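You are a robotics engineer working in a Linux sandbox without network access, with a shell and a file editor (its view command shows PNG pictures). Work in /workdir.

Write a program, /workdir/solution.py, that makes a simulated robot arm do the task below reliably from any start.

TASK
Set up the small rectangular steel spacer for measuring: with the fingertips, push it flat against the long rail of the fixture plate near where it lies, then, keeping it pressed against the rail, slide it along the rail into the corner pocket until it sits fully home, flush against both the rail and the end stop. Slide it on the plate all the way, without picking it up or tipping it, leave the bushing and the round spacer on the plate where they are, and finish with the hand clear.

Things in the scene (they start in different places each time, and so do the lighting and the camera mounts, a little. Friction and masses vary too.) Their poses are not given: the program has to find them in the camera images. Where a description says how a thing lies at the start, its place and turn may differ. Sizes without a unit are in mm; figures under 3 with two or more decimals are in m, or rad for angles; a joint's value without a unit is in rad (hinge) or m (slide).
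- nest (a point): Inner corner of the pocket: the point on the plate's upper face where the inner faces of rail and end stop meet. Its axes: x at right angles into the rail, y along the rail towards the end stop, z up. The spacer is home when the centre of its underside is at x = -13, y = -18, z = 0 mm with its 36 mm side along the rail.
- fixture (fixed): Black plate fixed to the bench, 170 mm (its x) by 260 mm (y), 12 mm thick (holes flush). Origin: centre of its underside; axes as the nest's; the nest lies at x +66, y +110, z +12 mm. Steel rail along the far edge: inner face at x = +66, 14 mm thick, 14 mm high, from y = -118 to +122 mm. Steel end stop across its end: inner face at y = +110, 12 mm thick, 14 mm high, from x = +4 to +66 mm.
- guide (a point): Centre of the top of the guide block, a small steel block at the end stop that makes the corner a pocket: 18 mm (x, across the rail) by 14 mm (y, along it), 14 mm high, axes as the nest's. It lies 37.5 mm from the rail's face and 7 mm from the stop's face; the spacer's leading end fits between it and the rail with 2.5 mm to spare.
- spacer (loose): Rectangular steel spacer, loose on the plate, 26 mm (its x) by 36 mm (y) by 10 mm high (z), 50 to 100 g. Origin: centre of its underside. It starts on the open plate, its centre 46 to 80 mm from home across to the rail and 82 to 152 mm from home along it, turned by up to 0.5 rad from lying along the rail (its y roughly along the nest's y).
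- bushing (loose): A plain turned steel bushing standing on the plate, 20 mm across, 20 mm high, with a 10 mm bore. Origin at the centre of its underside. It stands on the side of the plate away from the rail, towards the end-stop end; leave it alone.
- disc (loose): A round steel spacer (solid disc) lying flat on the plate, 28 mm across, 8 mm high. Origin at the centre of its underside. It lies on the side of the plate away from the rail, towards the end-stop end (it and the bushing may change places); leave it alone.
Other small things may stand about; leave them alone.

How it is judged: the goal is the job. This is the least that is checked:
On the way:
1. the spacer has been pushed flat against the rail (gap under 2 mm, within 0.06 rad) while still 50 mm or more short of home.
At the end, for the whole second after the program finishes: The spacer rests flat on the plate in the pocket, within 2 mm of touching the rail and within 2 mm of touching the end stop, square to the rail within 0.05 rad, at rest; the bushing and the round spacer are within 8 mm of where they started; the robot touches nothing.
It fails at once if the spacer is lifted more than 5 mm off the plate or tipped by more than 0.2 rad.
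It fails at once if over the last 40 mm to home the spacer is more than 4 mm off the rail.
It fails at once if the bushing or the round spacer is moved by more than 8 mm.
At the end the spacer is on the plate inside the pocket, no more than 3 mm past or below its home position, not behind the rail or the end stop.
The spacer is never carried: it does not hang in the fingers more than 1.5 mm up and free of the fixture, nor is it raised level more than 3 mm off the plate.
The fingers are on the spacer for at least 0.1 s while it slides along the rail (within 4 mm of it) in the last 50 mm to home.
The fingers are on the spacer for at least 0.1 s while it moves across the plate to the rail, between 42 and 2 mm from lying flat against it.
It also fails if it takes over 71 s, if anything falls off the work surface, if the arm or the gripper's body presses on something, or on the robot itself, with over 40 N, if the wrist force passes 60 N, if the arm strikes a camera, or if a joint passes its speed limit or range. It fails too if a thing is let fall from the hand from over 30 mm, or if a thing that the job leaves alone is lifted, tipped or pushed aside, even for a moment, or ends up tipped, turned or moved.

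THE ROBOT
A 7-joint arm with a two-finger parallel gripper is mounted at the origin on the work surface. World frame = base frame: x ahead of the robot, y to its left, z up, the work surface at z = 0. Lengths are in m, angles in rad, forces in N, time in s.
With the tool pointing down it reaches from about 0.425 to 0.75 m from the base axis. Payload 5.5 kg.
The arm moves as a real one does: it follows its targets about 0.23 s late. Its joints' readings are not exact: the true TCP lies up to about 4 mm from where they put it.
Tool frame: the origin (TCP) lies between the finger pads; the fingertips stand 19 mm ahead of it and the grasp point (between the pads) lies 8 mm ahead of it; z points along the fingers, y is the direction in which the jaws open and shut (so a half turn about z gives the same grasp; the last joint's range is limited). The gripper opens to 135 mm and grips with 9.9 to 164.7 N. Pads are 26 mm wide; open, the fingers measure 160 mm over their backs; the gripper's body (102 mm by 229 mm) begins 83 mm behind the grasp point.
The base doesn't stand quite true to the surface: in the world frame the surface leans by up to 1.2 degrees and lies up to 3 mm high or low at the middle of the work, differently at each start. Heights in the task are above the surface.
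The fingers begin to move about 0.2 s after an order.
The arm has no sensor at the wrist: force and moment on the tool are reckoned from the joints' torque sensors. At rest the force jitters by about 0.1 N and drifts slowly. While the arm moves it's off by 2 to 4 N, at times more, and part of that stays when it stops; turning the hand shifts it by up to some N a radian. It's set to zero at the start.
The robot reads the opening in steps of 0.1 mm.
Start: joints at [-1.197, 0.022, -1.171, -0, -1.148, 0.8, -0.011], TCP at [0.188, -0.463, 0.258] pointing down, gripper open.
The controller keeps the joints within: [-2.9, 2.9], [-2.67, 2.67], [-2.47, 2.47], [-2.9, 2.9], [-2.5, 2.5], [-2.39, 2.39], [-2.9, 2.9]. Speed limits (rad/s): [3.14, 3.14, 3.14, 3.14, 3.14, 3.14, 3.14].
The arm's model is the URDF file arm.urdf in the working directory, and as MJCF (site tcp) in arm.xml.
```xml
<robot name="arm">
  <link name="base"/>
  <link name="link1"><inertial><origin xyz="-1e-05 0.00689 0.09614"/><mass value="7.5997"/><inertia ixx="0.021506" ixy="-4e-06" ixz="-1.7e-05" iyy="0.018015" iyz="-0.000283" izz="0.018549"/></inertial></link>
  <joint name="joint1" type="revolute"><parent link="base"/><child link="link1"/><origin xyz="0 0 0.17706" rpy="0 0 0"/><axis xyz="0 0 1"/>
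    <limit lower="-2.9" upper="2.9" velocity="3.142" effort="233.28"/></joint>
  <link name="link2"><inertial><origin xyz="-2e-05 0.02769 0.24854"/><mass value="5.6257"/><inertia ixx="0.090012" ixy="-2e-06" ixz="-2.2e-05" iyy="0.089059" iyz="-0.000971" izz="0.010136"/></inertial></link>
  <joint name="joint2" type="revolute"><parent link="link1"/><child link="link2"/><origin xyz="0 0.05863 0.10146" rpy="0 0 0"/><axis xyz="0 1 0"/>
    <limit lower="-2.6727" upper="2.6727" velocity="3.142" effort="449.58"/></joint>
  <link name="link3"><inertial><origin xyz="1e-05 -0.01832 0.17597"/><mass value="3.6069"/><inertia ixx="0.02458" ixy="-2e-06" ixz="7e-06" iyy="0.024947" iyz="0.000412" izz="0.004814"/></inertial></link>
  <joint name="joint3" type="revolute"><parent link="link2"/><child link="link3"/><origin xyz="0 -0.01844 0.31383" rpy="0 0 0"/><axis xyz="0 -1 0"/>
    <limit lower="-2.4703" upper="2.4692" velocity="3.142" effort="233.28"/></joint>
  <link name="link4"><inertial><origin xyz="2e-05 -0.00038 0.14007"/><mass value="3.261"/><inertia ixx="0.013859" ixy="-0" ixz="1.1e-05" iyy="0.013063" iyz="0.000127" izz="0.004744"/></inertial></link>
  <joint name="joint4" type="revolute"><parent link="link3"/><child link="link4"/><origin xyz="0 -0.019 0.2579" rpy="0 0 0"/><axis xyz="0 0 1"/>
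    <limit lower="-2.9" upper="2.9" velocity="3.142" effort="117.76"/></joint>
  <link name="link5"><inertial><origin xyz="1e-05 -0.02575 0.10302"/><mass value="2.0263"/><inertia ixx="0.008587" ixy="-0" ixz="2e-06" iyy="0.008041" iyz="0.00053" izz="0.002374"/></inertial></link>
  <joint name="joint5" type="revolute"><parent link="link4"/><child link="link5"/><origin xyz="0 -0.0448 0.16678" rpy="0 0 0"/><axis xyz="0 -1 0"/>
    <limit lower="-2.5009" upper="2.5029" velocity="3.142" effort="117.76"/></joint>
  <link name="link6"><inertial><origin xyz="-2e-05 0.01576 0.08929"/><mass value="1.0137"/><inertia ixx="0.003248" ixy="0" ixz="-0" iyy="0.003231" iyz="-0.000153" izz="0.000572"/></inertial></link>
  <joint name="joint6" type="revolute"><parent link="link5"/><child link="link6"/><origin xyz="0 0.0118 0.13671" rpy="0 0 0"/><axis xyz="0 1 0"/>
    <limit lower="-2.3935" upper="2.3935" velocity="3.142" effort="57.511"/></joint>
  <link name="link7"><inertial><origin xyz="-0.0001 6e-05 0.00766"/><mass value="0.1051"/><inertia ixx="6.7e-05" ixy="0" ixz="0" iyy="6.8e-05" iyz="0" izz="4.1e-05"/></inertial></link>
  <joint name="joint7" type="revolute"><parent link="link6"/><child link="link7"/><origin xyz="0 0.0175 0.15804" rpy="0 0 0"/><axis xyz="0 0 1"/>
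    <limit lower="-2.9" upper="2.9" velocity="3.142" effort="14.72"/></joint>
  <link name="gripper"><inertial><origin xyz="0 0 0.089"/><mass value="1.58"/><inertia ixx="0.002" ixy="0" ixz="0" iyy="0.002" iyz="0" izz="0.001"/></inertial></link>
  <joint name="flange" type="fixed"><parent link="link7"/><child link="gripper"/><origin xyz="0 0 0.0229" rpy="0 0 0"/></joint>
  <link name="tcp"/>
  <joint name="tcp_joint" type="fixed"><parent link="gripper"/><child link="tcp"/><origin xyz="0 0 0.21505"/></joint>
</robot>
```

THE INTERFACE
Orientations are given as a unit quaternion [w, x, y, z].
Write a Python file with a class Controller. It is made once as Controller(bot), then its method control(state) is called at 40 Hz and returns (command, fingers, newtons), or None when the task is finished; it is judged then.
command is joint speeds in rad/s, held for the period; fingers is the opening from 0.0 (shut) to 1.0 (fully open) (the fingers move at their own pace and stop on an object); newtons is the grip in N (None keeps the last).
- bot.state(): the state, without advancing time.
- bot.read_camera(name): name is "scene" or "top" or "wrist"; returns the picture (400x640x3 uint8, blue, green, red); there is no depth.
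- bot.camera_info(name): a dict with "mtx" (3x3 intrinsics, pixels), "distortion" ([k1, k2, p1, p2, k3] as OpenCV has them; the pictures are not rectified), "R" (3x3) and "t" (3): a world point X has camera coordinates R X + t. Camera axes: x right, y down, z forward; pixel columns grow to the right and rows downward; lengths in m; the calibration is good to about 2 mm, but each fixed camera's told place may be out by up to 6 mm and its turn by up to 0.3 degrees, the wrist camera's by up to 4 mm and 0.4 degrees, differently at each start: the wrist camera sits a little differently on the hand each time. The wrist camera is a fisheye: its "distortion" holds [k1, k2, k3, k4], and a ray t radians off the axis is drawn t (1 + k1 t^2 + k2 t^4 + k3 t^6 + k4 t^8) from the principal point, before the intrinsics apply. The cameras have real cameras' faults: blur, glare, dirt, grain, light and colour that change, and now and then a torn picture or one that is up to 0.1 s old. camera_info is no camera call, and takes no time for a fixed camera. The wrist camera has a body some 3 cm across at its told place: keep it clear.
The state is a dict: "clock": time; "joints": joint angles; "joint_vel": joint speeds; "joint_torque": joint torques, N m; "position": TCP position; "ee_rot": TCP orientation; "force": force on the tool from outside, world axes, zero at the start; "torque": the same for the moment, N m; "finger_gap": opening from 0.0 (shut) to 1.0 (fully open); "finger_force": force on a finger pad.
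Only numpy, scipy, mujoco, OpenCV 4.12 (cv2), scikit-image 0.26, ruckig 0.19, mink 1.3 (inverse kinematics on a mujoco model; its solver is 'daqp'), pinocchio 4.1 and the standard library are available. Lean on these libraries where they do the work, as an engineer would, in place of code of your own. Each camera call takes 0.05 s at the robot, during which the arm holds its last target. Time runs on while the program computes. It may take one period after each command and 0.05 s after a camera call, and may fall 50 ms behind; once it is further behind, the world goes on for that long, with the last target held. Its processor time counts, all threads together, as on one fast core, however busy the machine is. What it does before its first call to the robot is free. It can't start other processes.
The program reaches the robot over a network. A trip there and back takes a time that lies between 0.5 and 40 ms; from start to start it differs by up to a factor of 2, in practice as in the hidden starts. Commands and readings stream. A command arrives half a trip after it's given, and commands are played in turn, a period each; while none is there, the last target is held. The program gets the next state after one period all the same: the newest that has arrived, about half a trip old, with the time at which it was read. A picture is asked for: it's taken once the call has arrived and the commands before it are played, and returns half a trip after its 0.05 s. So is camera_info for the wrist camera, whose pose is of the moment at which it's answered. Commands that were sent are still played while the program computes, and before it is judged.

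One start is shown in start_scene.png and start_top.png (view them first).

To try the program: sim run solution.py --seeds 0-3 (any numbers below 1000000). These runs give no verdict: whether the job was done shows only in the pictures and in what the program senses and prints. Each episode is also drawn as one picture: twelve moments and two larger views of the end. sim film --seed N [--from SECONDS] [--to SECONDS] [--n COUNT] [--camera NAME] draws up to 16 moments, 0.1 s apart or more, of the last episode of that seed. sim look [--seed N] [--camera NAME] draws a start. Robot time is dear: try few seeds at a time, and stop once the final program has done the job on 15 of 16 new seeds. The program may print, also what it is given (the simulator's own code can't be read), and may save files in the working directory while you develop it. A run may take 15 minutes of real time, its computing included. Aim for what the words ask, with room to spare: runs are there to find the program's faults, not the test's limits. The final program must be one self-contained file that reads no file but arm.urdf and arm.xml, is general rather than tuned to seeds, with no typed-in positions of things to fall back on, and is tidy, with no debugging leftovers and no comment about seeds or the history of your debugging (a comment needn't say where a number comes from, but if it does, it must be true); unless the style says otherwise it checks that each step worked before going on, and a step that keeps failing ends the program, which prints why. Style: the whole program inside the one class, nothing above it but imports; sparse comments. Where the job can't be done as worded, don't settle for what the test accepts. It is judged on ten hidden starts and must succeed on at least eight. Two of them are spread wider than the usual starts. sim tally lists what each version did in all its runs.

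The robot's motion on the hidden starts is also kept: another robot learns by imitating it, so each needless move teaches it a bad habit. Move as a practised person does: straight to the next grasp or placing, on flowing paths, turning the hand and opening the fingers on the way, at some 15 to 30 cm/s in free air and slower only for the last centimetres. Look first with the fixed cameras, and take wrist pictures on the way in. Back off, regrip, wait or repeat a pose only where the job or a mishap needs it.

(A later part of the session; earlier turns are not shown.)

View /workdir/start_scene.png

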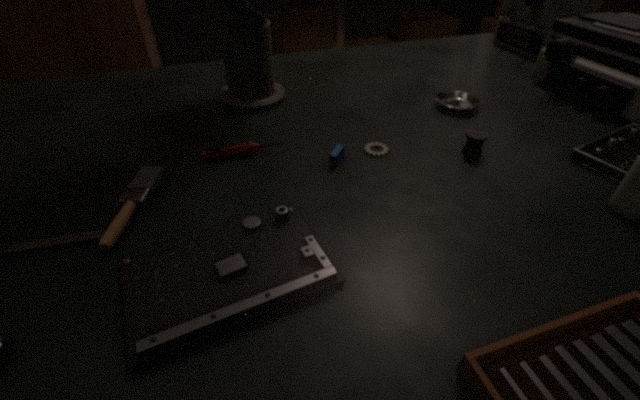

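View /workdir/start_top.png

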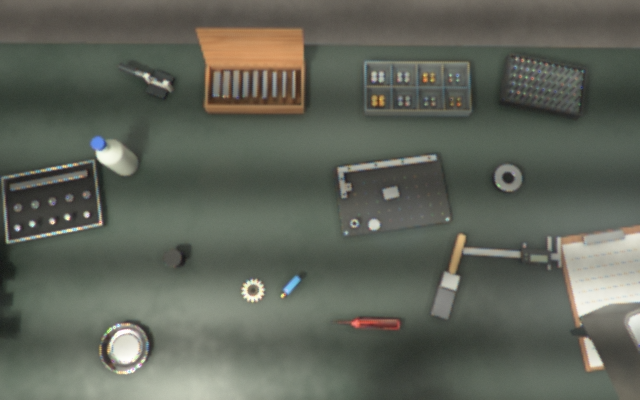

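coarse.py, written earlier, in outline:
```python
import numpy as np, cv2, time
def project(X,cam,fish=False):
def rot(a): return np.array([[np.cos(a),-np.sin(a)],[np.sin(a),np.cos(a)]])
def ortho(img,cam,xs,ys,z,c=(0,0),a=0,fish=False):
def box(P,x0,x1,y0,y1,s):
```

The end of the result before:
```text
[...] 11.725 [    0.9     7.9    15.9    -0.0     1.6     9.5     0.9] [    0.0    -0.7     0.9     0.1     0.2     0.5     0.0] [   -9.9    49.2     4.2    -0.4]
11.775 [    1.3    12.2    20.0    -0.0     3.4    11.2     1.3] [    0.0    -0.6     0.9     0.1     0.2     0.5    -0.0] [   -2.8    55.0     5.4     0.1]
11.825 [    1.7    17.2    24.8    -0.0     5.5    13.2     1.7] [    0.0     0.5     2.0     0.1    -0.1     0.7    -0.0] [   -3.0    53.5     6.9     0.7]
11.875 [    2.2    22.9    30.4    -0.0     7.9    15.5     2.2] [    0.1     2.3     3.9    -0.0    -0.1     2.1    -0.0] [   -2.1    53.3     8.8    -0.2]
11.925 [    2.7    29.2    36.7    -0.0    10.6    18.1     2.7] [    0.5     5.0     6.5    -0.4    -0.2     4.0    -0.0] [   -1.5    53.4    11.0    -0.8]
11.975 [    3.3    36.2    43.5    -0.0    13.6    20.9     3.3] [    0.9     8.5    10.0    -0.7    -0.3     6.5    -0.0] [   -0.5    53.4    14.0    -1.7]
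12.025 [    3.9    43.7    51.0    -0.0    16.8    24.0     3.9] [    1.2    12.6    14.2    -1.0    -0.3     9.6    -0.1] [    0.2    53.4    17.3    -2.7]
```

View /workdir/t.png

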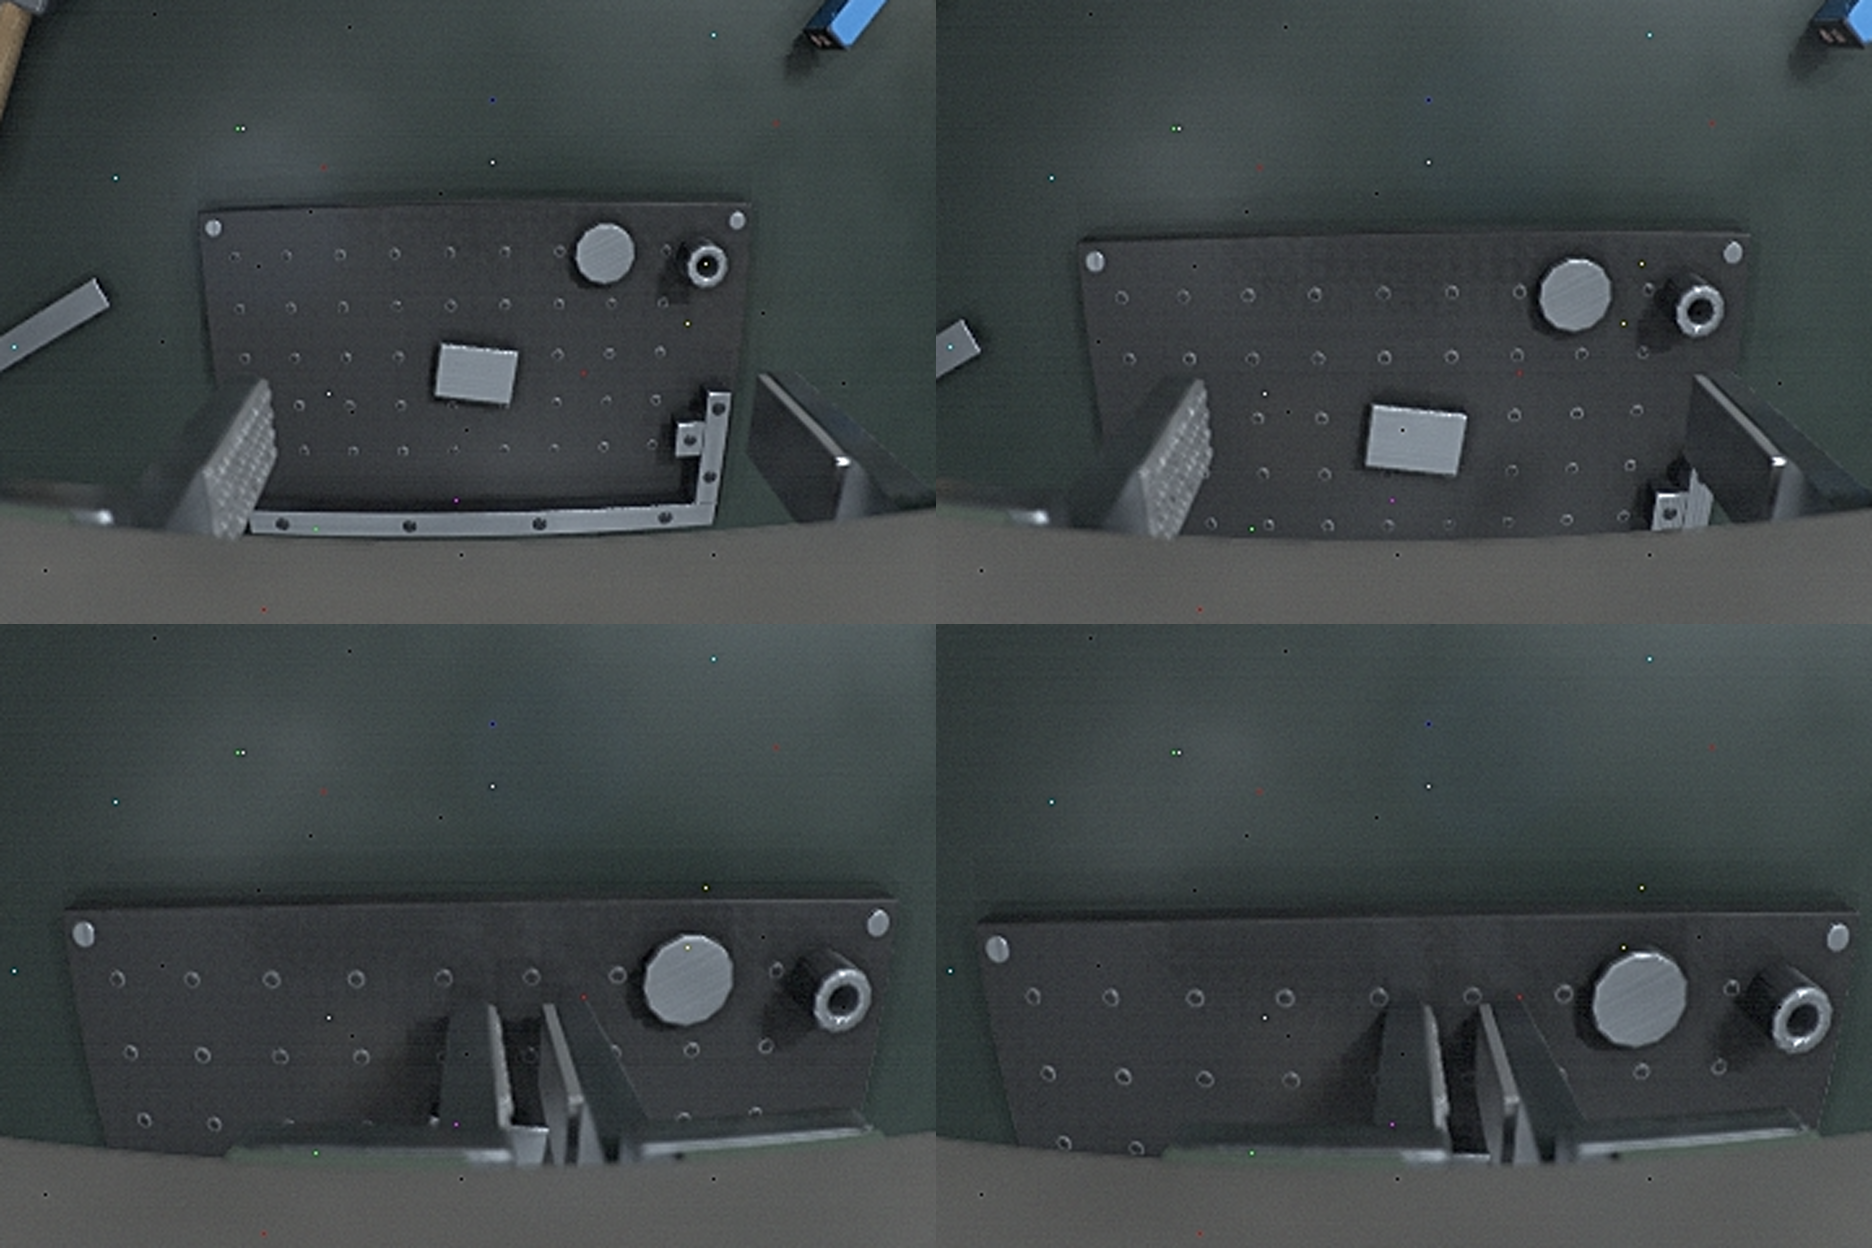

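```bash
cd /workdir; (cat base.py; cat <<'E'
class Controller(Base):
    NAME='2'
    def run(s):
        s.extra=dict(f=[0,0,0])
        yield from s.move([.55,0,.15,3.5],2); yield from s.wait(1)
        s.j=iter(np.concatenate([np.r_[-.16,np.zeros(31)]]*4+[np.full(90,.01),np.full(60,-.04),np.full(48,.1),np.full(32,-.2),np.zeros(40),np.r_[.4,.4,.4],np.zeros(48),np.full(60,-.02),np.zeros(24),np.full(60,.06),np.zeros(30)]))
        yield
    j=None
    def control(s,st):
        if s.j is None: return Base.control(s,st)
        v=next(s.j,None)
        if v is None: return Base.control(s,st)
        v=v*np.array([1,1,1,1,1,1,1.]); s.q=s.q+v*.025
        s.log.append(dict(st,x=s.x.copy(),q=s.q.copy(),tag='id'))
        return v,1.,10.
E
) > exp2.py; sim run exp2.py --seeds 2-2
cat > plot.py <<'E'
import cv2,numpy as np
C=[(200,0,0),(0,0,220),(0,150,0),(0,140,220),(160,0,160),(120,120,0),(0,0,0)]
def plot(t,rows,f='t.png',W=1800,H=230):
    out=[]
    for name,ys in rows:
        im=np.full((H,W,3),255,np.uint8); ys=[np.asarray(y,float) for y in ys]
        lo,hi=min(np.nanmin(y) for y in ys),max(np.nanmax(y) for y in ys)+1e-9
        X=lambda v:60+(v-t[0])/(t[-1]-t[0])*(W-70); Y=lambda v:H-15-(v-lo)/(hi-lo)*(H-30)
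        st=10**np.floor(np.log10((hi-lo)/2)); st*=5 if (hi-lo)/st>15 else 2 if (hi-lo)/st>8 else 1
        for v in np.arange(np.ceil(lo/st),hi/st)*st:
            cv2.line(im,(60,int(Y(v))),(W,int(Y(v))),(220,220,220)); cv2.putText(im,'%g'%round(v,4),(2,int(Y(v))+4),0,.4,(0,0,0))
        for v in np.arange(np.ceil(t[0]),t[-1]):
            cv2.line(im,(int(X(v)),0),(int(X(v)),H),(220,220,220)); cv2.putText(im,'%g'%v,(int(X(v)),H-2),0,.4,(0,0,0))
        for y,c in zip(ys,C): cv2.polylines(im,[(np.c_[X(t),Y(np.nan_to_num(y))]*16).astype(np.int32)],False,c,1,cv2.LINE_AA,4)
        cv2.putText(im,name,(70,14),0,.5,(0,0,0)); out.append(im)
    cv2.imwrite(f,np.vstack(out))
E
cat > id.py <<'E'
import pickle,glob,numpy as np,mujoco
from plot import plot
m=mujoco.MjModel.from_xml_path('arm.xml'); d=mujoco.MjData(m)
def load(f):
    L,P,X=pickle.load(open(f,'rb')); A=lambda k:np.array([l[k] for l in L])
    G=[]
    for l in L: d.qpos[:]=l['joints']; mujoco.mj_forward(m,d); G.append(d.qfrc_bias.copy())
    return A('clock'),A('q'),A('joints'),A('joint_vel'),A('joint_torque')-G,A('force')
if __name__=='__main__':
    t,c,q,v,tau,F=load(glob.glob('data/e2_*')[0]); k=t>2.8
    cd=np.array([np.interp(t-.24,t,c[:,j]) for j in range(7)]).T
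    plot(t[k],[('cmd,q',[c[k,1]*1e3,q[k,1]*1e3]),('err',list(((cd-q)[k]*1e3).T.clip(-15,15))),('tau',list(tau[k].T[:4])),('tau',list(tau[k].T[4:])),('F',list(F[k].T))],H=300)
    np.set_printoptions(precision=2,suppress=True,linewidth=200)
    for i in np.nonzero((t>2.95)&(t<4.6))[0]: print('%.3f'%t[i],(c[i,1]-c[k][0,1])*1e3,(q[i]-q[k][0])*1e3,tau[i])
E
python3 id.py
```

View /workdir/t.png

```text
seed 2: ran (19.9 s)
  peaks (forces smoothed over 0.04 s; joint_speed as a share of its limit): {'wrist_N': 2.68, 'joint_speed': 0.38}
seed 2 drawn, picture: /workdir/pics/film_15_2.png
1 run
2.975 0.0 [ 0.07  0.03  0.02  0.01  0.04  0.05 -0.02] [10.28 31.42 16.16 -2.72  5.64  4.61 -0.87]
3.000 0.0 [ 0.07  0.04  0.01  0.    0.04  0.07 -0.  ] [10.3  31.45 16.14 -2.78  5.64  4.56 -0.87]
3.025 -4.0000000000000036 [ 0.07  0.05  0.02  0.01  0.07  0.08 -0.02] [10.34 31.42 16.18 -2.8   5.65  4.56 -0.87]
3.050 -4.0000000000000036 [ 0.05  0.05  0.03 -0.    0.05  0.08 -0.01] [10.34 31.45 16.13 -2.83  5.6   4.55 -0.89]
3.075 -4.0000000000000036 [ 0.08  0.05  0.03  0.02  0.07  0.1  -0.02] [10.38 31.44 16.15 -2.81  5.64  4.6  -0.9 ]
3.100 -4.0000000000000036 [ 0.07  0.04  0.03  0.01  0.07  0.08 -0.04] [ 8.49 28.51 14.77 -3.29  5.19  4.39 -0.91]
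3.125 -4.0000000000000036 [ 0.07  0.03  0.03 -0.    0.08  0.1  -0.22] [ 5.26 23.39 12.42 -4.32  4.3   3.97 -0.96]
3.150 -4.0000000000000036 [ 0.08  0.04  0.01  0.01  0.07  0.1  -0.65] [ 2.85 19.3  10.23 -5.34  3.28  3.63 -0.96]
3.175 -4.0000000000000036 [ 0.06  0.05  0.03  0.02  0.06  0.08 -1.15] [ 1.01 15.71  8.33 -6.28  2.38  3.14 -0.93]
3.200 -4.0000000000000036 [ 0.07  0.05  0.03  0.    0.07  0.1  -1.61] [-0.58 12.58  6.69 -7.11  1.6   2.7  -0.88]
3.225 -4.0000000000000036 [ 0.07  0.04  0.05 -0.    0.07  0.08 -1.97] [-2.03  9.65  5.03 -8.02  0.72  2.31 -0.91]
3.250 -4.0000000000000036 [ 0.07  0.03  0.01  0.02  0.06  0.09 -2.32] [-3.27  6.85  3.53 -8.8  -0.11  1.9  -0.89]
3.275 -4.0000000000000036 [ 0.05  0.04  0.01 -0.    0.08  0.1  -2.62] [-4.46  4.22  2.07 -9.59 -0.9   1.53 -0.94]
3.300 -4.0000000000000036 [ 0.08  0.05  0.04  0.01  0.06  0.11 -2.87] [ -5.7    1.74   0.6  -10.39  -1.69   1.1   -0.9 ]
3.325 -4.0000000000000036 [ 0.07  0.06  0.03 -0.19  0.07  0.08 -3.08] [-7.03 -0.83 -0.9  -9.84 -2.59  0.76 -0.94]
3.350 -4.0000000000000036 [ 0.05  0.04  0.02 -0.72  0.05  0.08 -3.28] [-8.13 -3.55 -2.25 -9.1  -3.42  0.55 -1.  ]
3.375 -4.0000000000000036 [ 0.06  0.04  0.03 -1.35  0.06  0.1  -3.39] [-9.51 -6.06 -3.65 -8.54 -4.13  0.18 -0.98]
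3.400 -4.0000000000000036 [ 0.07  0.05  0.05 -1.96  0.06  0.08 -3.52] [-10.97  -8.83  -4.9   -8.2   -4.98  -0.12  -1.05]
3.425 -4.0000000000000036 [ 0.07  0.04  0.02 -2.46  0.07  0.1  -3.63] [-11.92 -11.31  -6.13  -7.89  -5.6   -0.53  -0.98]
3.450 -4.0000000000000036 [ 0.07  0.04  0.01 -2.85  0.07  0.09 -3.71] [-13.53 -13.84  -7.32  -8.04  -6.14  -0.92  -0.93]
3.475 -4.0000000000000036 [ 0.08  0.05  0.04 -3.11  0.07  0.09 -3.75] [-14.56 -16.12  -8.89  -8.05  -6.91  -1.29  -0.96]
3.500 -4.0000000000000036 [ 0.06  0.04  0.04 -3.25 -0.18  0.08 -3.81] [-13.49 -18.63 -10.28  -8.06  -6.32  -1.6   -0.96]
3.525 -4.0000000000000036 [-0.18  0.05  0.04 -3.33 -0.67  0.08 -3.86] [-12.29 -21.04 -11.74  -8.3   -5.79  -1.93  -0.97]
3.550 -4.0000000000000036 [-0.48  0.03  0.03 -3.39 -1.19  0.08 -3.89] [-12.52 -23.58 -13.    -8.48  -5.34  -2.38  -0.93]
3.575 -4.0000000000000036 [-0.79  0.06  0.02 -3.44 -1.65  0.1  -3.9 ] [-12.75 -26.03 -14.42  -8.64  -5.28  -2.68  -0.94]
3.600 -4.0000000000000036 [-1.11  0.05  0.03 -3.54 -2.01  0.08 -3.94] [-12.43 -28.26 -16.22  -8.49  -5.53  -2.91  -0.96]
3.625 -4.0000000000000036 [-1.43  0.05  0.03 -3.6  -2.26  0.07 -3.96] [-12.35 -31.01 -17.35  -8.46  -5.46  -3.23  -0.93]
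3.650 -4.0000000000000036 [-1.72  0.04  0.02 -3.67 -2.44  0.09 -3.96] [-12.56 -33.68 -18.49  -8.51  -5.43  -3.63  -0.94]
3.675 -4.0000000000000036 [-2.01  0.04  0.03 -3.76 -2.6   0.09 -3.98] [-12.44 -36.49 -18.44  -8.4   -5.47  -3.97  -0.97]
3.700 -4.0000000000000036 [-2.26 -0.11 -0.33 -3.83 -2.69  0.09 -3.99] [-12.52 -33.54 -16.    -8.48  -5.75  -4.31  -0.89]
3.725 -4.0000000000000036 [-2.53 -0.39 -0.79 -3.87 -2.81  0.09 -4.  ] [-12.45 -32.93 -15.74  -8.45  -5.44  -4.69  -0.93]
3.750 -4.0000000000000036 [-2.72 -0.73 -1.19 -3.93 -2.97  0.07 -4.  ] [-12.76 -32.22 -15.89  -8.57  -5.21  -5.12  -0.89]
3.775 -4.0000000000000036 [-2.91 -1.06 -1.54 -3.96 -3.1   0.09 -4.01] [-12.69 -31.93 -16.13  -8.6   -5.3   -5.32  -0.92]
3.800 -4.0000000000000036 [-3.09 -1.39 -1.85 -3.97 -3.21  0.09 -3.99] [-12.78 -31.65 -16.36  -8.67  -5.33  -5.7   -0.89]
3.825 -8.000000000000007 [-3.24 -1.69 -2.12 -3.98 -3.3   0.11 -4.01] [-13.03 -31.69 -16.23  -8.79  -5.27  -6.11  -0.89]
3.850 -8.000000000000007 [-3.37 -1.97 -2.4  -4.   -3.4  -0.34 -4.03] [-12.98 -31.41 -16.32  -8.82  -5.2   -5.33  -0.89]
3.875 -8.000000000000007 [-3.48 -2.25 -2.6  -4.05 -3.48 -1.15 -4.02] [-12.71 -31.7  -16.25  -8.6   -5.24  -4.78  -0.9 ]
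3.900 -8.000000000000007 [-3.59 -2.51 -2.83 -4.03 -3.49 -1.86 -4.05] [-13.67 -32.84 -16.76  -9.09  -5.75  -4.72  -0.94]
3.925 -8.000000000000007 [-3.87 -2.93 -3.19 -4.13 -3.65 -2.53 -4.22] [-14.01 -32.77 -16.7   -9.62  -6.05  -4.76  -0.96]
3.950 -8.000000000000007 [-4.25 -3.48 -3.7  -4.38 -3.99 -3.17 -4.64] [-13.59 -32.44 -16.31  -9.58  -5.86  -4.78  -0.92]
3.975 -8.000000000000007 [-4.77 -4.08 -4.26 -4.82 -4.51 -3.77 -5.15] [-13.24 -32.51 -15.94  -9.34  -5.65  -4.68  -0.96]
4.000 -8.000000000000007 [-5.25 -4.68 -4.82 -5.35 -5.05 -4.33 -5.6 ] [-12.77 -32.21 -16.05  -8.84  -5.56  -4.68  -1.01]
4.025 -8.000000000000007 [-5.72 -5.21 -5.3  -5.91 -5.62 -4.82 -5.97] [-12.23 -32.53 -15.53  -8.34  -5.26  -4.74  -0.91]
4.050 -8.000000000000007 [-6.17 -5.69 -5.76 -6.43 -6.06 -5.25 -6.3 ] [-11.99 -32.23 -16.06  -8.14  -5.48  -4.6   -1.04]
4.075 -8.000000000000007 [-6.51 -6.1  -6.14 -6.86 -6.4  -5.64 -6.59] [-12.4  -31.79 -16.49  -8.28  -5.63  -4.56  -1.  ]
4.100 -8.000000000000007 [-6.81 -6.44 -6.46 -7.19 -6.71 -6.   -6.86] [-12.27 -31.96 -16.24  -8.13  -5.61  -4.6   -1.01]
4.125 -8.000000000000007 [-7.08 -6.73 -6.75 -7.45 -6.93 -6.29 -7.08] [-12.38 -31.51 -16.36  -8.24  -5.41  -4.71  -0.96]
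4.150 -8.000000000000007 [-7.28 -6.99 -6.96 -7.6  -7.09 -6.55 -7.27] [-12.22 -31.86 -16.09  -8.17  -5.38  -4.77  -0.95]
4.175 -8.000000000000007 [-7.44 -7.16 -7.15 -7.72 -7.25 -6.77 -7.4 ] [-12.35 -31.68 -16.24  -8.34  -5.37  -4.76  -0.93]
4.200 -8.000000000000007 [-7.56 -7.34 -7.31 -7.79 -7.36 -6.93 -7.53] [-12.69 -31.41 -16.3   -8.56  -5.29  -4.84  -0.89]
4.225 -8.000000000000007 [-7.64 -7.47 -7.44 -7.83 -7.44 -7.11 -7.61] [-12.79 -31.48 -16.4   -8.64  -5.38  -4.8   -0.9 ]
4.250 -8.000000000000007 [-7.73 -7.56 -7.54 -7.88 -7.52 -7.21 -7.68] [-12.84 -31.53 -16.4   -8.69  -5.39  -4.76  -0.95]
4.275 -8.000000000000007 [-7.78 -7.64 -7.62 -7.91 -7.6  -7.32 -7.76] [-12.76 -31.56 -16.47  -8.59  -5.48  -4.72  -0.94]
4.300 -8.000000000000007 [-7.81 -7.72 -7.68 -7.95 -7.65 -7.39 -7.82] [-12.78 -31.62 -16.41  -8.71  -5.5   -4.72  -0.96]
4.325 -8.000000000000007 [-7.86 -7.77 -7.74 -7.97 -7.69 -7.47 -7.87] [-12.77 -31.77 -16.37  -8.67  -5.59  -4.67  -0.98]
4.350 -8.000000000000007 [-7.87 -7.8  -7.8  -8.01 -7.72 -7.54 -7.89] [-12.85 -31.67 -16.47  -8.66  -5.67  -4.68  -1.  ]
4.375 -8.000000000000007 [-7.88 -7.84 -7.83 -8.04 -7.75 -7.59 -7.92] [-12.8  -31.69 -16.58  -8.67  -5.7   -4.6   -1.03]
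4.400 -8.000000000000007 [-7.88 -7.86 -7.84 -8.05 -7.79 -7.63 -7.93] [-12.87 -31.62 -16.7   -8.72  -5.75  -4.57  -1.03]
4.425 -8.000000000000007 [-7.88 -7.88 -7.87 -8.06 -7.8  -7.67 -7.96] [-12.91 -31.58 -16.74  -8.72  -5.72  -4.64  -1.03]
4.450 -8.000000000000007 [-7.89 -7.89 -7.88 -8.1  -7.81 -7.69 -7.97] [-13.01 -31.54 -16.74  -8.78  -5.8   -4.6   -1.04]
4.475 -8.000000000000007 [-7.92 -7.9  -7.91 -8.1  -7.83 -7.7  -7.98] [-12.92 -31.59 -16.79  -8.77  -5.8   -4.63  -1.03]
4.500 -8.000000000000007 [-7.93 -7.92 -7.92 -8.11 -7.84 -7.74 -8.  ] [-13.07 -31.62 -16.73  -8.83  -5.75  -4.61  -1.03]
4.525 -8.000000000000007 [-7.9  -7.94 -7.95 -8.12 -7.86 -7.76 -8.  ] [-13.01 -31.55 -16.81  -8.79  -5.77  -4.6   -1.06]
4.550 -8.000000000000007 [-7.9  -7.93 -7.94 -8.12 -7.87 -7.77 -8.02] [-13.03 -31.47 -16.82  -8.8   -5.73  -4.62  -1.01]
4.575 -8.000000000000007 [-7.92 -7.93 -7.94 -8.12 -7.87 -7.78 -7.99] [-13.08 -31.46 -16.81  -8.82  -5.77  -4.63  -1.03]
```

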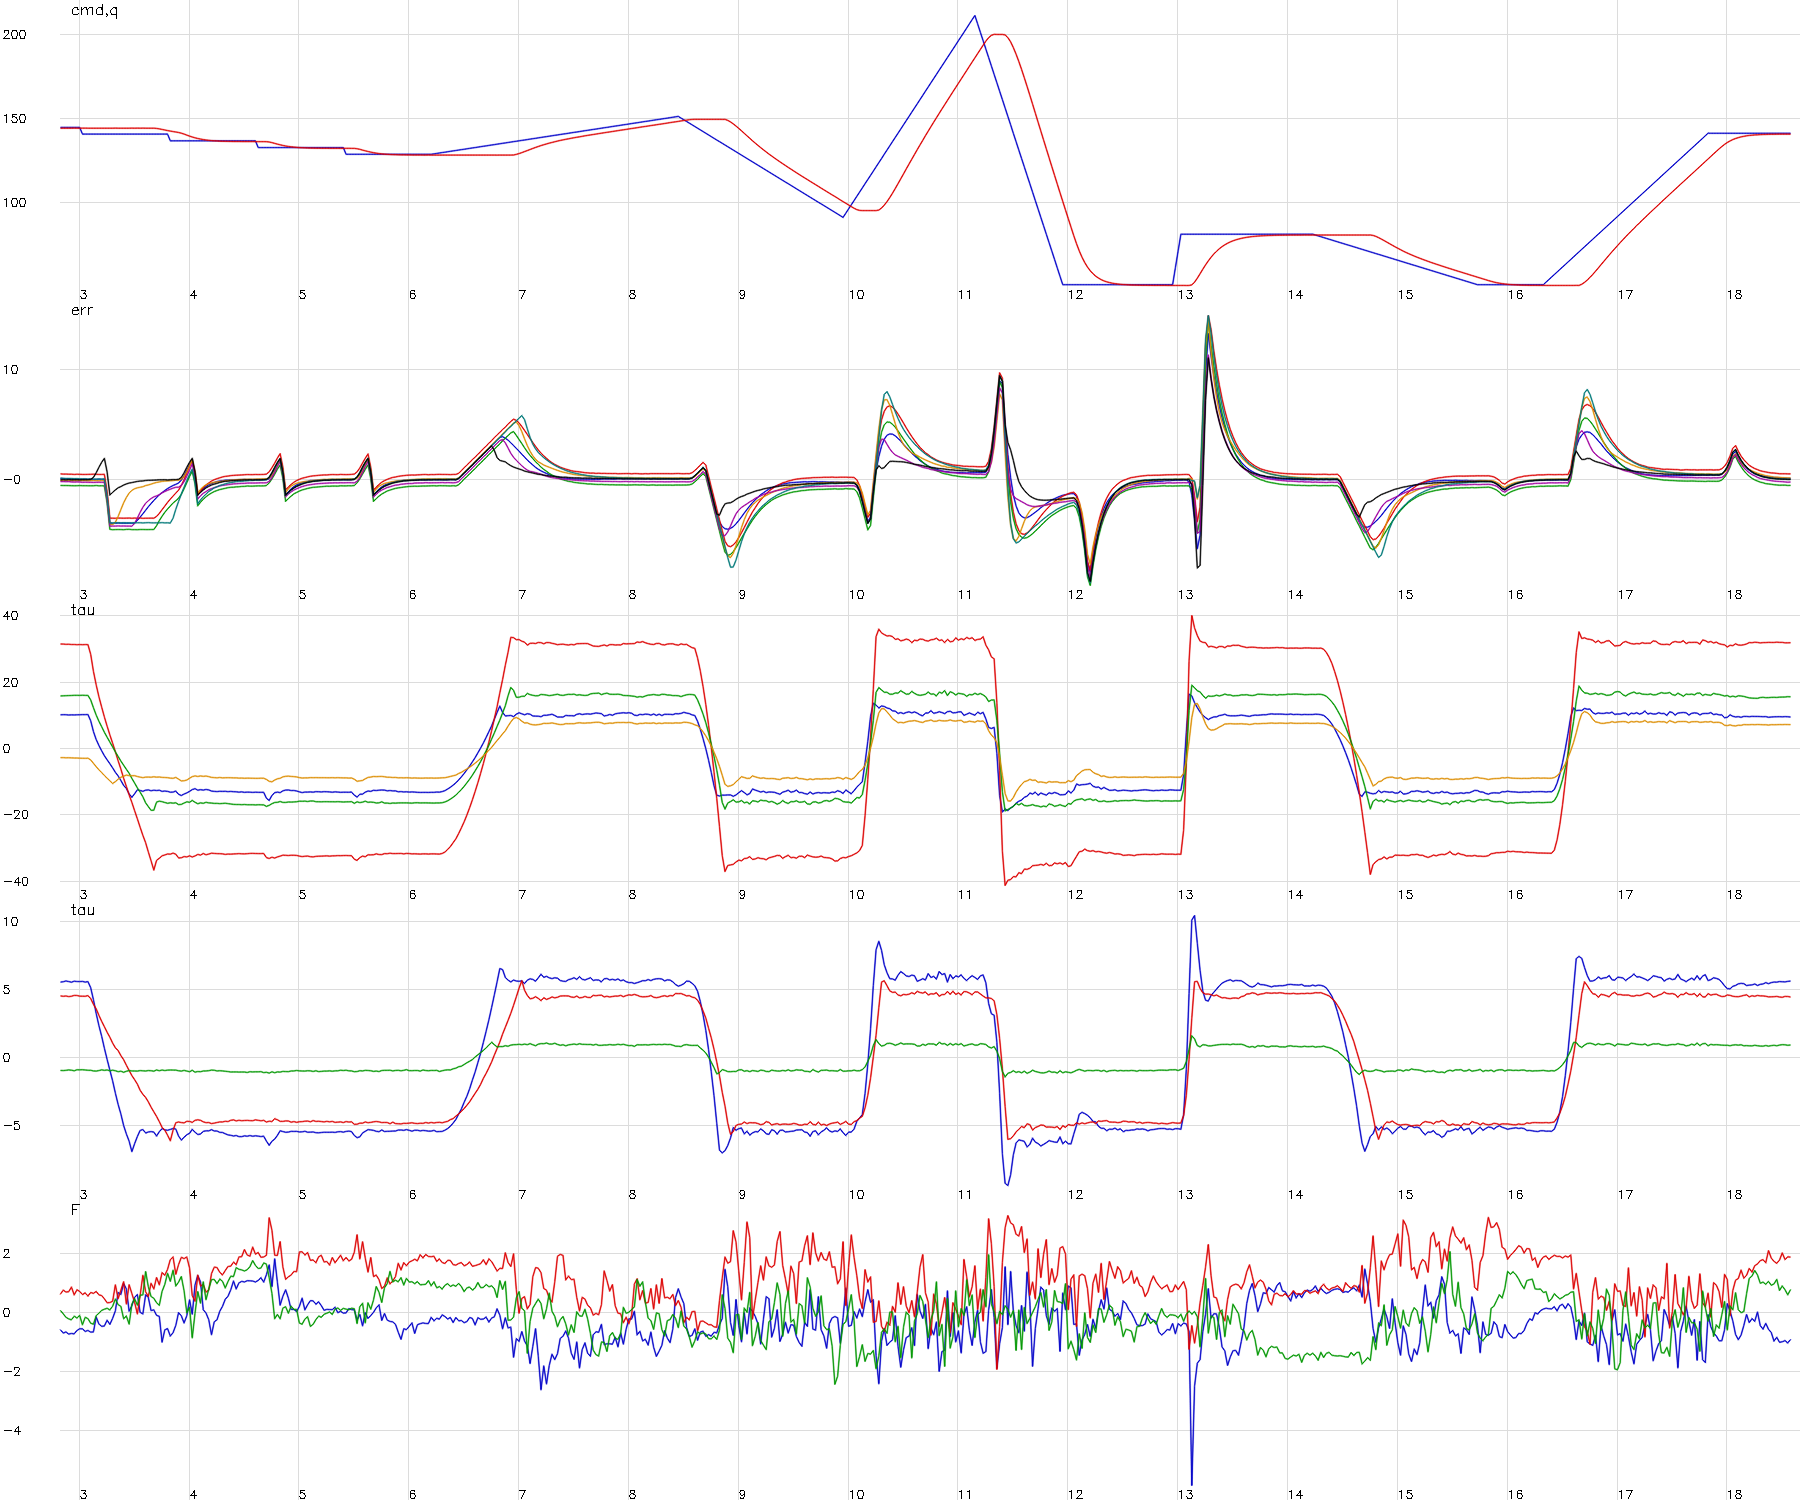

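```bash
cd /workdir; cat > n.py <<'E'
import mujoco,numpy as np,pickle,glob,cv2
from scipy.linalg import null_space
from scipy.optimize import least_squares
from coarse import *
np.set_printoptions(precision=2,suppress=True,linewidth=200)
m=mujoco.MjModel.from_xml_path('arm.xml'); d=mujoco.MjData(m)
for r in (.4,.5,.6,.72):
  for p3 in (2.2,2.6,3.0,3.4):
    def mk(x): return np.array([0,x[0],x[1],0,x[0]-x[1]-p3,np.pi-p3,0])
    def f(x):
        d.qpos[:]=mk(x); mujoco.mj_forward(m,d); return d.site_xpos[0][[0,2]]-[r,.035]
    s=least_squares(f,[0,-1.5]); f(s.x); J=np.zeros((6,7)); mujoco.mj_jacSite(m,d,J[:3],J[3:],0)
    n=null_space(J)[:,0]; print(r,p3,d.qpos[[1,2,4,5]],(n/-n[5])[[1,2,4,5]],round(s.cost,6))
L,P,X=pickle.load(open(glob.glob('data/e1_*')[0],'rb')); f=X['f']
ims=[ortho(p[0],p[1],np.arange(-.1,.1,.0004),np.arange(-.15,.15,.0004),.012,f[1:3],f[3],True) for p in P[1:3]]
cv2.imwrite('t.png',np.hstack(ims))
E
python3 n.py
```

View /workdir/t.png

```text
0.4 2.2 [-0.43 -2.13 -0.51  0.94] [ 0.25  0.43 -1.18 -1.  ] 0.0
0.4 2.6 [-0.3  -1.95 -0.96  0.54] [ 0.38  0.46 -1.08 -1.  ] 0.0
0.4 3.0 [-0.14 -1.76 -1.37  0.14] [ 0.44  0.44 -1.   -1.  ] 0.0
0.4 3.4 [ 0.04 -1.6  -1.76 -0.26] [ 0.43  0.36 -0.93 -1.  ] 0.0
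0.5 2.2 [-0.09 -1.85 -0.44  0.94] [ 0.19  0.45 -1.25 -1.  ] 0.0
0.5 2.6 [ 0.02 -1.65 -0.93  0.54] [ 0.35  0.52 -1.17 -1.  ] 0.0
0.5 3.0 [ 0.18 -1.44 -1.38  0.14] [ 0.43  0.53 -1.1  -1.  ] 0.0
0.5 3.4 [ 0.36 -1.23 -1.81 -0.26] [ 0.45  0.48 -1.03 -1.  ] 0.0
0.6 2.2 [ 0.23 -1.51 -0.46  0.94] [ 0.19  0.49 -1.3  -1.  ] 0.0
0.6 2.6 [ 0.34 -1.29 -0.97  0.54] [ 0.37  0.63 -1.26 -1.  ] 0.0
0.6 3.0 [ 0.52 -1.01 -1.47  0.14] [ 0.51  0.74 -1.23 -1.  ] 0.0
0.6 3.4 [ 0.75 -0.69 -1.96 -0.26] [ 0.63  0.87 -1.24 -1.  ] 0.0
0.72 2.2 [ 0.63 -0.99 -0.58  0.94] [ 0.29  0.67 -1.39 -1.  ] 0.0
0.72 2.6 [ 0.81 -0.63 -1.16  0.54] [ 0.68  1.21 -1.54 -1.  ] 0.0
0.72 3.0 [ 1.18 -0.   -1.82  0.14] [ 376728.69  655123.55 -278395.86      -1.  ] 0.000181
0.72 3.4 [ 1.21 -0.   -2.19 -0.26] [ 25939.44  45107.97 -19169.54     -1.  ] 0.002333
```

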